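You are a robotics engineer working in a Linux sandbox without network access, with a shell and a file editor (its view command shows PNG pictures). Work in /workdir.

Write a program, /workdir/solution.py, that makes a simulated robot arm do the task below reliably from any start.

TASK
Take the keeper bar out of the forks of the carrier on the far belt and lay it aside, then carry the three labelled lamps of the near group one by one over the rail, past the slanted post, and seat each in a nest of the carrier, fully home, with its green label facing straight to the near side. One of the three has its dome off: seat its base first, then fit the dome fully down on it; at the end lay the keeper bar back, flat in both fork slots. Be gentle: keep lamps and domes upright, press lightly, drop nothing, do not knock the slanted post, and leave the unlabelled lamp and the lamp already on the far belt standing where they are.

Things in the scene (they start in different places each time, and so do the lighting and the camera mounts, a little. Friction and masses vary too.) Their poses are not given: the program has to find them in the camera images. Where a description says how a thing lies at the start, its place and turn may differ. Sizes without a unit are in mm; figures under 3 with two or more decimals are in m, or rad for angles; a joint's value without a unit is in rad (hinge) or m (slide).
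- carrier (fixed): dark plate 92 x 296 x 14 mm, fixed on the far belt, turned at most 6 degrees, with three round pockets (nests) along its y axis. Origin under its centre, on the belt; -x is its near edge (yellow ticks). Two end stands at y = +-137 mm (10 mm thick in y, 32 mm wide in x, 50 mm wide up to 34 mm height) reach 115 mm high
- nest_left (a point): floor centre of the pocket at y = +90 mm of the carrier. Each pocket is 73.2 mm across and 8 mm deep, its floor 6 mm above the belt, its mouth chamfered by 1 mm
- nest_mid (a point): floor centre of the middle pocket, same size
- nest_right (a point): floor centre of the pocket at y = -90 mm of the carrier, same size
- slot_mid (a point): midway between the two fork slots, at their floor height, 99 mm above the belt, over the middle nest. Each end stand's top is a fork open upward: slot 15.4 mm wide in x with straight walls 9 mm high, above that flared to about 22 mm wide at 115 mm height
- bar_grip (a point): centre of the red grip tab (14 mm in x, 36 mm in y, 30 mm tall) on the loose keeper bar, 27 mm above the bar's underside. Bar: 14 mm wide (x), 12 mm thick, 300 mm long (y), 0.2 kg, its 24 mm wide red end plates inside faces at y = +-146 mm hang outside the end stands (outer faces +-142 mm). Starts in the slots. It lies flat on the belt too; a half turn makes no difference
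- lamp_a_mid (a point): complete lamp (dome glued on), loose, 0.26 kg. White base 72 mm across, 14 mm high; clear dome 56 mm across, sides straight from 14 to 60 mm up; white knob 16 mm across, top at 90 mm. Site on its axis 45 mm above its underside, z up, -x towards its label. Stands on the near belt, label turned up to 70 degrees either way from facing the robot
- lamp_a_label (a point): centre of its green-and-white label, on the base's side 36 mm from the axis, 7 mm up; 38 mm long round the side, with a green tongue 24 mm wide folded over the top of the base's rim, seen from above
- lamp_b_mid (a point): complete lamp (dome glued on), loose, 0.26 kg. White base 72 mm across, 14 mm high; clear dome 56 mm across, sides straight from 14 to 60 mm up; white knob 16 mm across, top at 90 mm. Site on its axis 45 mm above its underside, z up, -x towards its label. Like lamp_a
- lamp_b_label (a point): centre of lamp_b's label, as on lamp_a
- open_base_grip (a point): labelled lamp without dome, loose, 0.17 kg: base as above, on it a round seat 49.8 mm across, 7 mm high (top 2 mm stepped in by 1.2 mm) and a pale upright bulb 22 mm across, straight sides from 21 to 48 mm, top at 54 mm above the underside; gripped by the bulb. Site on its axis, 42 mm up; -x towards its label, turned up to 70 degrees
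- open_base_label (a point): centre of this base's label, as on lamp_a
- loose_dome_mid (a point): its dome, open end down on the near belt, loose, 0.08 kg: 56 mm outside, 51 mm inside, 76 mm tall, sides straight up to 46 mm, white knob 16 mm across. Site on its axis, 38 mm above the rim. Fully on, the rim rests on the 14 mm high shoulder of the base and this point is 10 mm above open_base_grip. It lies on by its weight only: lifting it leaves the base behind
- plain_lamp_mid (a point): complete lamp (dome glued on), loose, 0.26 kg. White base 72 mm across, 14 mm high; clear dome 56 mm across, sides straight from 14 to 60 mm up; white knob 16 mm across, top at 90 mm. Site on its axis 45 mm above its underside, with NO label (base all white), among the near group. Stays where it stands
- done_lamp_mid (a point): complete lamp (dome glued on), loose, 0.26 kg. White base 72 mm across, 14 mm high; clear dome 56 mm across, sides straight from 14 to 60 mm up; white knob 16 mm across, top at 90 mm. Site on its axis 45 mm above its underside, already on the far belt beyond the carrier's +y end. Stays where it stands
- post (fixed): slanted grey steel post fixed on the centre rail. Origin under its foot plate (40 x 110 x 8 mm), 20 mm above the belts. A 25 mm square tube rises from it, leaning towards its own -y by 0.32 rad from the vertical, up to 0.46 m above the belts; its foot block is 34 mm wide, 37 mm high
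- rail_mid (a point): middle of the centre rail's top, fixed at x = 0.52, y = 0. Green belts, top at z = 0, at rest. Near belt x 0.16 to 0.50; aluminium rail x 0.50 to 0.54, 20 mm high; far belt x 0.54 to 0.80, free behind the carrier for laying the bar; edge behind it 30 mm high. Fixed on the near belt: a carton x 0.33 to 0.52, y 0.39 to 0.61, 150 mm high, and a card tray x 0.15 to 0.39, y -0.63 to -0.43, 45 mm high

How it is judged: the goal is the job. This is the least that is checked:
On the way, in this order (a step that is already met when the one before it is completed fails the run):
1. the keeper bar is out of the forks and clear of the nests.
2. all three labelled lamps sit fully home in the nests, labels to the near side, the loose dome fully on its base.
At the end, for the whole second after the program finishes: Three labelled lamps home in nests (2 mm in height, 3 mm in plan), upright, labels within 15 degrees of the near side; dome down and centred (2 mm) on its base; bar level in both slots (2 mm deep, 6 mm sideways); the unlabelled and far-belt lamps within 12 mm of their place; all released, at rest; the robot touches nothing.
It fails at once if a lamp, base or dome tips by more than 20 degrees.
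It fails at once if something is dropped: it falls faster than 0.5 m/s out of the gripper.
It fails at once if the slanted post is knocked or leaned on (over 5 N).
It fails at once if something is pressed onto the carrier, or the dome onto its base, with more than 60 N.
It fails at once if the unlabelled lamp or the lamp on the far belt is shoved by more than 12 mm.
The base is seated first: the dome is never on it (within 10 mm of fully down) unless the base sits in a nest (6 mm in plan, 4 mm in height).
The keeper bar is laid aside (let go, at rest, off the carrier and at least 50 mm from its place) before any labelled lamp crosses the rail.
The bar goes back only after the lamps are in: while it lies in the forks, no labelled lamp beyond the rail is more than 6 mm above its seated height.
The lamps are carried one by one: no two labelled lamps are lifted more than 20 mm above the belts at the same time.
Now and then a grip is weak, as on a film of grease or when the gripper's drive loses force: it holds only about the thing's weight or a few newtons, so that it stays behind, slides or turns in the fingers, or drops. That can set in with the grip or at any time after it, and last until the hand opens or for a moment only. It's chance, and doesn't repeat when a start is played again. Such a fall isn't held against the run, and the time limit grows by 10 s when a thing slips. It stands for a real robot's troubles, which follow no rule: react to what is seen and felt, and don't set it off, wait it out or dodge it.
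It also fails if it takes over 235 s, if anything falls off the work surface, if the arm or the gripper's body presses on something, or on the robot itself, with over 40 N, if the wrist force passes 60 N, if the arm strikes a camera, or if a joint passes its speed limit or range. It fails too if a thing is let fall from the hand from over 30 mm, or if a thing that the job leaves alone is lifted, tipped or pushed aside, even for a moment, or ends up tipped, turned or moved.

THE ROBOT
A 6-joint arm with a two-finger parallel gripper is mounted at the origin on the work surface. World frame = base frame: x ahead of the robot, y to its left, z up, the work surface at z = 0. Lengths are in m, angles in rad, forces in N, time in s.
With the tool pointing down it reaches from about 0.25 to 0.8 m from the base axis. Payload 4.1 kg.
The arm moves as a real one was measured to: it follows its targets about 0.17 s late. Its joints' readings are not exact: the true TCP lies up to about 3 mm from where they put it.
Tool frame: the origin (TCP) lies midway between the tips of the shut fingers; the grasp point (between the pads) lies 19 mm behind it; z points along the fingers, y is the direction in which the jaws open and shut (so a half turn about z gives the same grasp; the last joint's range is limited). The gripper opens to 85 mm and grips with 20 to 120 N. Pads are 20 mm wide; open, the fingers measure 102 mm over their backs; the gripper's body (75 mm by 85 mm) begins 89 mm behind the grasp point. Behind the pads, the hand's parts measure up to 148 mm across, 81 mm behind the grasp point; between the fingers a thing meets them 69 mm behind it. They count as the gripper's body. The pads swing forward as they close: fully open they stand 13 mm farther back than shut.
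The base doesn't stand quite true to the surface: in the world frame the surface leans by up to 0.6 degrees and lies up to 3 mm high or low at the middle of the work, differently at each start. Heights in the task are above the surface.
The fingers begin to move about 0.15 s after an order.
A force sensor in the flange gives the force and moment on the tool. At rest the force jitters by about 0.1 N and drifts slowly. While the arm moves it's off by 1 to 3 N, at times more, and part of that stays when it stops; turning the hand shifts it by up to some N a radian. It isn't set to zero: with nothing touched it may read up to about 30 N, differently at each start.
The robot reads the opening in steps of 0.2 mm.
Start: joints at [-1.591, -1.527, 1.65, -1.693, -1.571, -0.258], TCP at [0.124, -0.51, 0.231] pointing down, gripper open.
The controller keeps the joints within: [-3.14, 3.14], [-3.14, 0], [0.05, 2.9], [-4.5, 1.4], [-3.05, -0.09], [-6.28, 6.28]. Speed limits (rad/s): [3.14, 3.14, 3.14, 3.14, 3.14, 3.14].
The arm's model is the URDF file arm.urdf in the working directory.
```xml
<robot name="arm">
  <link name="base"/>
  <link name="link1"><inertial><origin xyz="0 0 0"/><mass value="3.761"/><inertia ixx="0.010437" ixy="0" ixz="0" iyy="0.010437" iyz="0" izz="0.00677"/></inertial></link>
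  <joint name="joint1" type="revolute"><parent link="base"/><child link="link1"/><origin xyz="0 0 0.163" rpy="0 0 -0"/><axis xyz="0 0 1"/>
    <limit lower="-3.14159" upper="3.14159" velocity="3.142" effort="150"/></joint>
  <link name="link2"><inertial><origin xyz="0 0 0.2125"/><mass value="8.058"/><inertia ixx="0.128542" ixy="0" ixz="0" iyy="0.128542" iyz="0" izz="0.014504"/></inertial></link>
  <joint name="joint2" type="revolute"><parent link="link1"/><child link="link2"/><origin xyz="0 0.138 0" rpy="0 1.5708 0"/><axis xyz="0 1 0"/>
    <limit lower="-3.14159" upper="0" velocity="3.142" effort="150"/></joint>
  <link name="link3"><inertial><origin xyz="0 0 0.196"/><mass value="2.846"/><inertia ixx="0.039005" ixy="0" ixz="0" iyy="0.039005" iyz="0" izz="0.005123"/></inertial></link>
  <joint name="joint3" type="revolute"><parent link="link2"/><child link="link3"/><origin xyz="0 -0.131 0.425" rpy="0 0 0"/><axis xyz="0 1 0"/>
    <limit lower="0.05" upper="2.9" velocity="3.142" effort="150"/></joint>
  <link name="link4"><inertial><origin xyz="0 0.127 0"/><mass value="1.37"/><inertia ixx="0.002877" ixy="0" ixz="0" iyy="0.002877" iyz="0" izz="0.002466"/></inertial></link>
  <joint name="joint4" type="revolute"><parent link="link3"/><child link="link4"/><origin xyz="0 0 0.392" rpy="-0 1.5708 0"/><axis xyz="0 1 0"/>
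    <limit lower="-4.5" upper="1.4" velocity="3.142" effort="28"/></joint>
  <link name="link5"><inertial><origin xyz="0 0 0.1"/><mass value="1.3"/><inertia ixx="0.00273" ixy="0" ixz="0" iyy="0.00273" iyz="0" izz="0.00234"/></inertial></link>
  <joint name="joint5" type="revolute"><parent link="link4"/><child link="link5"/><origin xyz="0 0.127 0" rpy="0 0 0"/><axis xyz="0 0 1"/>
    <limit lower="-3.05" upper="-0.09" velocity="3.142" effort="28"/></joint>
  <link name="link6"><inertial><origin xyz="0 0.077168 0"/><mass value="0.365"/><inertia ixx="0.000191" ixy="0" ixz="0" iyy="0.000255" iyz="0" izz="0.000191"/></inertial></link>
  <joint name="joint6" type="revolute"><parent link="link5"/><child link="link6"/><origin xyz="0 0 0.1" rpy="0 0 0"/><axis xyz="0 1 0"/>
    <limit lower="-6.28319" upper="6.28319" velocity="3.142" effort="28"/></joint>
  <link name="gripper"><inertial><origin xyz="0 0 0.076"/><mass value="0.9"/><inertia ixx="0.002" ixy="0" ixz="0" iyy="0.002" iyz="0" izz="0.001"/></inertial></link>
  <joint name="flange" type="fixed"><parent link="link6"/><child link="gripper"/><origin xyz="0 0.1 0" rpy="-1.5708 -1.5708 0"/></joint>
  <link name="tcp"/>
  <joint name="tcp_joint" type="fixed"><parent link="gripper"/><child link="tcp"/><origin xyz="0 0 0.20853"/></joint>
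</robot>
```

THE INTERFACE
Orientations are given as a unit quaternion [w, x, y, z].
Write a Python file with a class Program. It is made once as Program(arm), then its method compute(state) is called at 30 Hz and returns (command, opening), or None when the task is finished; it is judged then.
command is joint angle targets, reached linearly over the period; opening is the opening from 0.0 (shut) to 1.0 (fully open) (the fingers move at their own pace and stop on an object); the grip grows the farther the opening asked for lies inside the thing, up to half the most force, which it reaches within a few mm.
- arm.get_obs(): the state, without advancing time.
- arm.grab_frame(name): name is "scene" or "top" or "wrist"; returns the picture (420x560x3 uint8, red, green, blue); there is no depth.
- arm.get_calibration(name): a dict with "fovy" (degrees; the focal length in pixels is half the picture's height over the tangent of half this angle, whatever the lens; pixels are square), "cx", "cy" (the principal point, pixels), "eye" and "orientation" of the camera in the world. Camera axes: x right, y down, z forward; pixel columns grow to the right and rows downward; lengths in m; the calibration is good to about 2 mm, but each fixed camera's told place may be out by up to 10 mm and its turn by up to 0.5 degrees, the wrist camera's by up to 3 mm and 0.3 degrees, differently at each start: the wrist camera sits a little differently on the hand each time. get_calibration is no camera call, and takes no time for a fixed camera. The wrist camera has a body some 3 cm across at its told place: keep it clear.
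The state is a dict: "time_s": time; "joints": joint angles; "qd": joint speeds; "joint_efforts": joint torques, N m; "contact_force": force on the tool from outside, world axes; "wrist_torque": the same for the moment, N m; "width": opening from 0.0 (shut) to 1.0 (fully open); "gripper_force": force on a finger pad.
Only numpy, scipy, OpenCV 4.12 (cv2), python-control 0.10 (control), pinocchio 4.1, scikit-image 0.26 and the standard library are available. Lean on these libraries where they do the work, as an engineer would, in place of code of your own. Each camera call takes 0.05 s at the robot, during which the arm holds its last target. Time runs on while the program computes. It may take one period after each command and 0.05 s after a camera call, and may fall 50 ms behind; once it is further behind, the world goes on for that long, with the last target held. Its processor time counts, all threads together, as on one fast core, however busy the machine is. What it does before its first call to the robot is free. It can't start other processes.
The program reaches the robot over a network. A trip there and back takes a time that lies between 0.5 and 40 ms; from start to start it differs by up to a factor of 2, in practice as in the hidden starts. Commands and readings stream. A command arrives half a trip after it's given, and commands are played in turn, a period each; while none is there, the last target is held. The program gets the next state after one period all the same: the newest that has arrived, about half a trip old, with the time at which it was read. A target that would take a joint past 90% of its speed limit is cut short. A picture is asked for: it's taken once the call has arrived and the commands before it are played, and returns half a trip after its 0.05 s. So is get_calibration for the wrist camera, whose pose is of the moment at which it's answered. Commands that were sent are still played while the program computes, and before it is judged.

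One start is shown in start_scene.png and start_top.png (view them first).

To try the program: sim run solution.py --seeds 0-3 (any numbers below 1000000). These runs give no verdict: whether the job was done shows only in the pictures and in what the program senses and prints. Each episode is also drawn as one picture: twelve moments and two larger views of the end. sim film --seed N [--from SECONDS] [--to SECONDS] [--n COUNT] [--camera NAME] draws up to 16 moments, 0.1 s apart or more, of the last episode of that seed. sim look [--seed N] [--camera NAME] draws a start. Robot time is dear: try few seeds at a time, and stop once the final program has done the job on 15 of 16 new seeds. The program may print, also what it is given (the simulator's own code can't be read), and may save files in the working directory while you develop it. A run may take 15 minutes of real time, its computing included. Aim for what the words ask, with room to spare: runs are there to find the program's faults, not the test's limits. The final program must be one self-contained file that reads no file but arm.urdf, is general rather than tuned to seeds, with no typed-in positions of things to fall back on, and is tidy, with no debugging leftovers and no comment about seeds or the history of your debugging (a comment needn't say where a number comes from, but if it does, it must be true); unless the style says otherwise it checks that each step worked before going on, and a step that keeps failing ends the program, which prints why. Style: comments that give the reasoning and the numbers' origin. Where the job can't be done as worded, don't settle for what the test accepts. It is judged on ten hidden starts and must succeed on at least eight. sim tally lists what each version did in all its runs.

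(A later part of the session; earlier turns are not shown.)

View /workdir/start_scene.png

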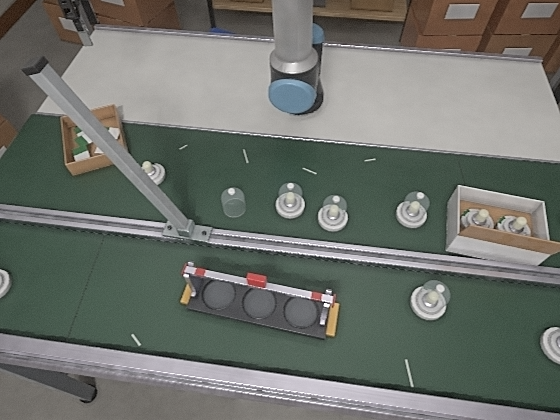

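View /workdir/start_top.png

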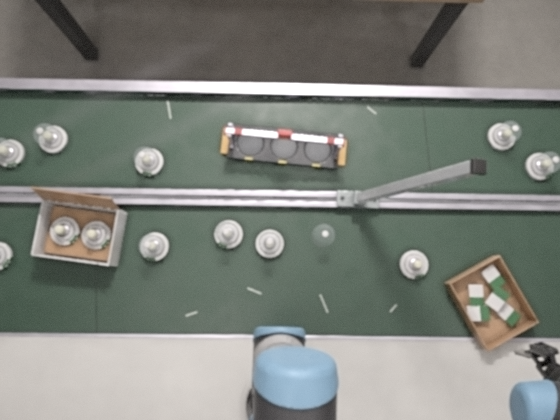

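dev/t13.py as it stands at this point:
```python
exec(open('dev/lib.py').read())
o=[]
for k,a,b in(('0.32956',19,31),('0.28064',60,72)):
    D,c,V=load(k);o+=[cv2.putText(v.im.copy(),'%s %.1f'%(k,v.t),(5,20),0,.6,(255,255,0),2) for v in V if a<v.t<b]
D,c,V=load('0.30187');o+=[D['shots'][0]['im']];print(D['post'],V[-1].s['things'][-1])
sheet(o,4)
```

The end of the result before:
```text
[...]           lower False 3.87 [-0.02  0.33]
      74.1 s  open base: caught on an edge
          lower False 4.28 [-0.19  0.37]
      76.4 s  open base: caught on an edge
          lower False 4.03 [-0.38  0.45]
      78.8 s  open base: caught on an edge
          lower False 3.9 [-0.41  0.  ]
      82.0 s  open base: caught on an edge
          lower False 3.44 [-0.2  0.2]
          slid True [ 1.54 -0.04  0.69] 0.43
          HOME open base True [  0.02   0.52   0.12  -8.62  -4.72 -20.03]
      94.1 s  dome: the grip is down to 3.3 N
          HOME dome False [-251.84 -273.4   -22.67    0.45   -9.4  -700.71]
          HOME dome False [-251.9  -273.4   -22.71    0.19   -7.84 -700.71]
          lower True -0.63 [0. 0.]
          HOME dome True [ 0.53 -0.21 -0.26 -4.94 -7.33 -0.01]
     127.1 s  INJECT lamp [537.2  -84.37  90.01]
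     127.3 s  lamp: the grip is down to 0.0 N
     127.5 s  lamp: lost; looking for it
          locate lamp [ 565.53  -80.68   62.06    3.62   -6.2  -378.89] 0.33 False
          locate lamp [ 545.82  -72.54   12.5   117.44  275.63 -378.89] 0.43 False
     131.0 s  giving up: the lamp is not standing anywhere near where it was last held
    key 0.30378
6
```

```bash
cd /workdir; grep -B8 -A16 "46.0 s  open base: caught" data/o6.txt | cut -c1-120; cat > dev/t13.py <<'E'
exec(open('dev/lib.py').read())
o=[]
for k,a,b in(('0.32587',33,60),('0.30378',45,64)):
    D,c,V=load(k)
    for v in V:
        if a<v.t<b:
            P=None
            if v.s['held']:p=pose_of(c.kinematics.forward(v.joints)@v.s['in_hand']);P=apply(frame_of(p),base_outline(v.eye_from(p),True)[0])
            o.append(crop(v,P,(280,225),85,2.3))
    L=D['log'];i0=None
    for i,l in enumerate(L[:-1]):
        if l['stack'][-1:]==['lower'] and L[i+1]['stack'][-1:]!=['lower'] and 'seat' in l['stack']:
            j=i
            while L[j]['stack'][-1]=='lower':j-=1
            W=np.array([np.r_[x['contact_force'],x['wrist_torque']] for x in L[j:i+1]]);w=W[-5:].mean(0)-W[0];h=.3085+.027
            print(k,round(l['time_s'],1),l['held'],w,np.array([-w[4]-h*w[0],w[3]-h*w[1]])/w[2]*1e3,l['hand'][:2]*1e3)
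for k,a in(('0.32587',70),('0.30378',128)):
    D,c,V=load(k);o+=[cv2.resize(v.im[:,70:490],o[0].shape[:2]) for v in V if a<v.t][:1]
sheet(o,5)
E
python3 dev/t13.py
```

View /workdir/pics/a.png

```text
          grasp open base [-48. -90.   0.] 0.0265 0.02
          locate open base [ 448.05  -16.67    2.37   -0.13    0.58 -837.76] 0.94 True
          gripped [0.27 0.52 0.02] 0.67 27.8
          slid False [0. 0. 0.] 0.65
          slid False [0. 0. 0.] 0.61
          slid False [0. 0. 0.] 0.51
          lower False 6.79 [-0.25 -0.44]
          slid False [0. 0. 0.] 0.45
      46.0 s  open base: caught on an edge
          lower False 7.56 [-0.54  0.  ]
          slid False [0. 0. 0.] 0.67
      48.3 s  open base: caught on an edge
          lower False 7.1 [ 0. -0.]
          slid True [-0.26  0.28 -1.26] 0.43
      51.0 s  open base: caught on an edge
          lower False 8.21 [-0.72 -0.22]
          slid False [0. 0. 0.] 0.62
      53.4 s  open base: caught on an edge
          lower False 2.79 [-0.21  0.34]
          slid True [ 0.69 -0.19  2.21] 0.4
          locate open base [630.67 -16.11   6.27  39.95  -4.05 -17.45] 0.92 True
          HOME open base True [ 0.1  -0.11 -1.1  30.65  0.51  8.09]
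      60.2 s  open base: in place
          grasp dome [  0. -90.   0.] 0.027 0.0176
          locate dome [377.23 310.98   2.24   5.87  -1.74  -0.  ] 0.89 True
0.32587 45.6 open base [-1.69 -2.57  7.86 -0.47  0.71  0.  ] [-17.93  50.28] [630.79 -16.43]
0.32587 47.9 open base [-2.16 -1.11  8.75 -0.2   0.42  0.01] [35.14 19.85] [631.51 -15.99]
0.32587 50.5 open base [-1.04 -1.27  8.62 -0.47  0.46  0.02] [-12.13  -4.74] [630.05 -15.99]
0.32587 53.0 open base [-2.37 -2.27  7.68 -0.26  0.69  0.05] [13.21 65.33] [631.2  -16.42]
0.32587 56.3 open base [-1.99  2.59  9.04  0.87  0.49  0.01] [19.75  0.04] [630.7 -17.6]
0.30378 60.6 open base [-0.97  1.79  8.69  0.47  0.41 -0.03] [ -9.87 -15.68] [637.79   3.17]
0.30378 63.0 open base [-2.18  1.74  8.84  0.54  0.68  0.03] [ 6.16 -4.72] [638.78   3.78]
0.30378 65.7 open base [-2.13  1.98  9.08  0.53  0.69  0.03] [  2.9  -14.99] [636.54   3.75]
0.30378 68.6 open base [-0.67  2.81  7.92  0.85  0.23 -0.02] [ -0.49 -12.11] [638.36   4.9 ]
0.30378 71.1 open base [-0.51  1.96  8.93  0.45  0.25  0.  ] [ -8.23 -23.6 ] [637.46   2.97]
0.30378 73.7 open base [-1.49  2.14  8.38  0.66  0.63 -0.  ] [-15.64  -6.5 ] [637.44   4.93]
0.30378 76.0 open base [-2.21  2.6   9.22  0.67  0.71  0.04] [  3.24 -21.79] [638.27   3.24]
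0.30378 78.4 open base [-1.85  2.37  8.16  0.62  0.5   0.01] [ 14.64 -21.13] [639.58   4.19]
0.30378 81.6 open base [-2.3   1.05  8.03  0.25  0.53  0.05] [ 30.57 -13.3 ] [638.97   5.15]
0.30378 84.2 open base [-1.82  2.32  8.64  0.68  0.49  0.05] [ 13.85 -11.94] [637.76   5.94]
0.30378 115.4 dome [-0.06 -0.02  0.88  0.01  0.03 -0.  ] [-12.94  18.52] [637.53   3.57]
```

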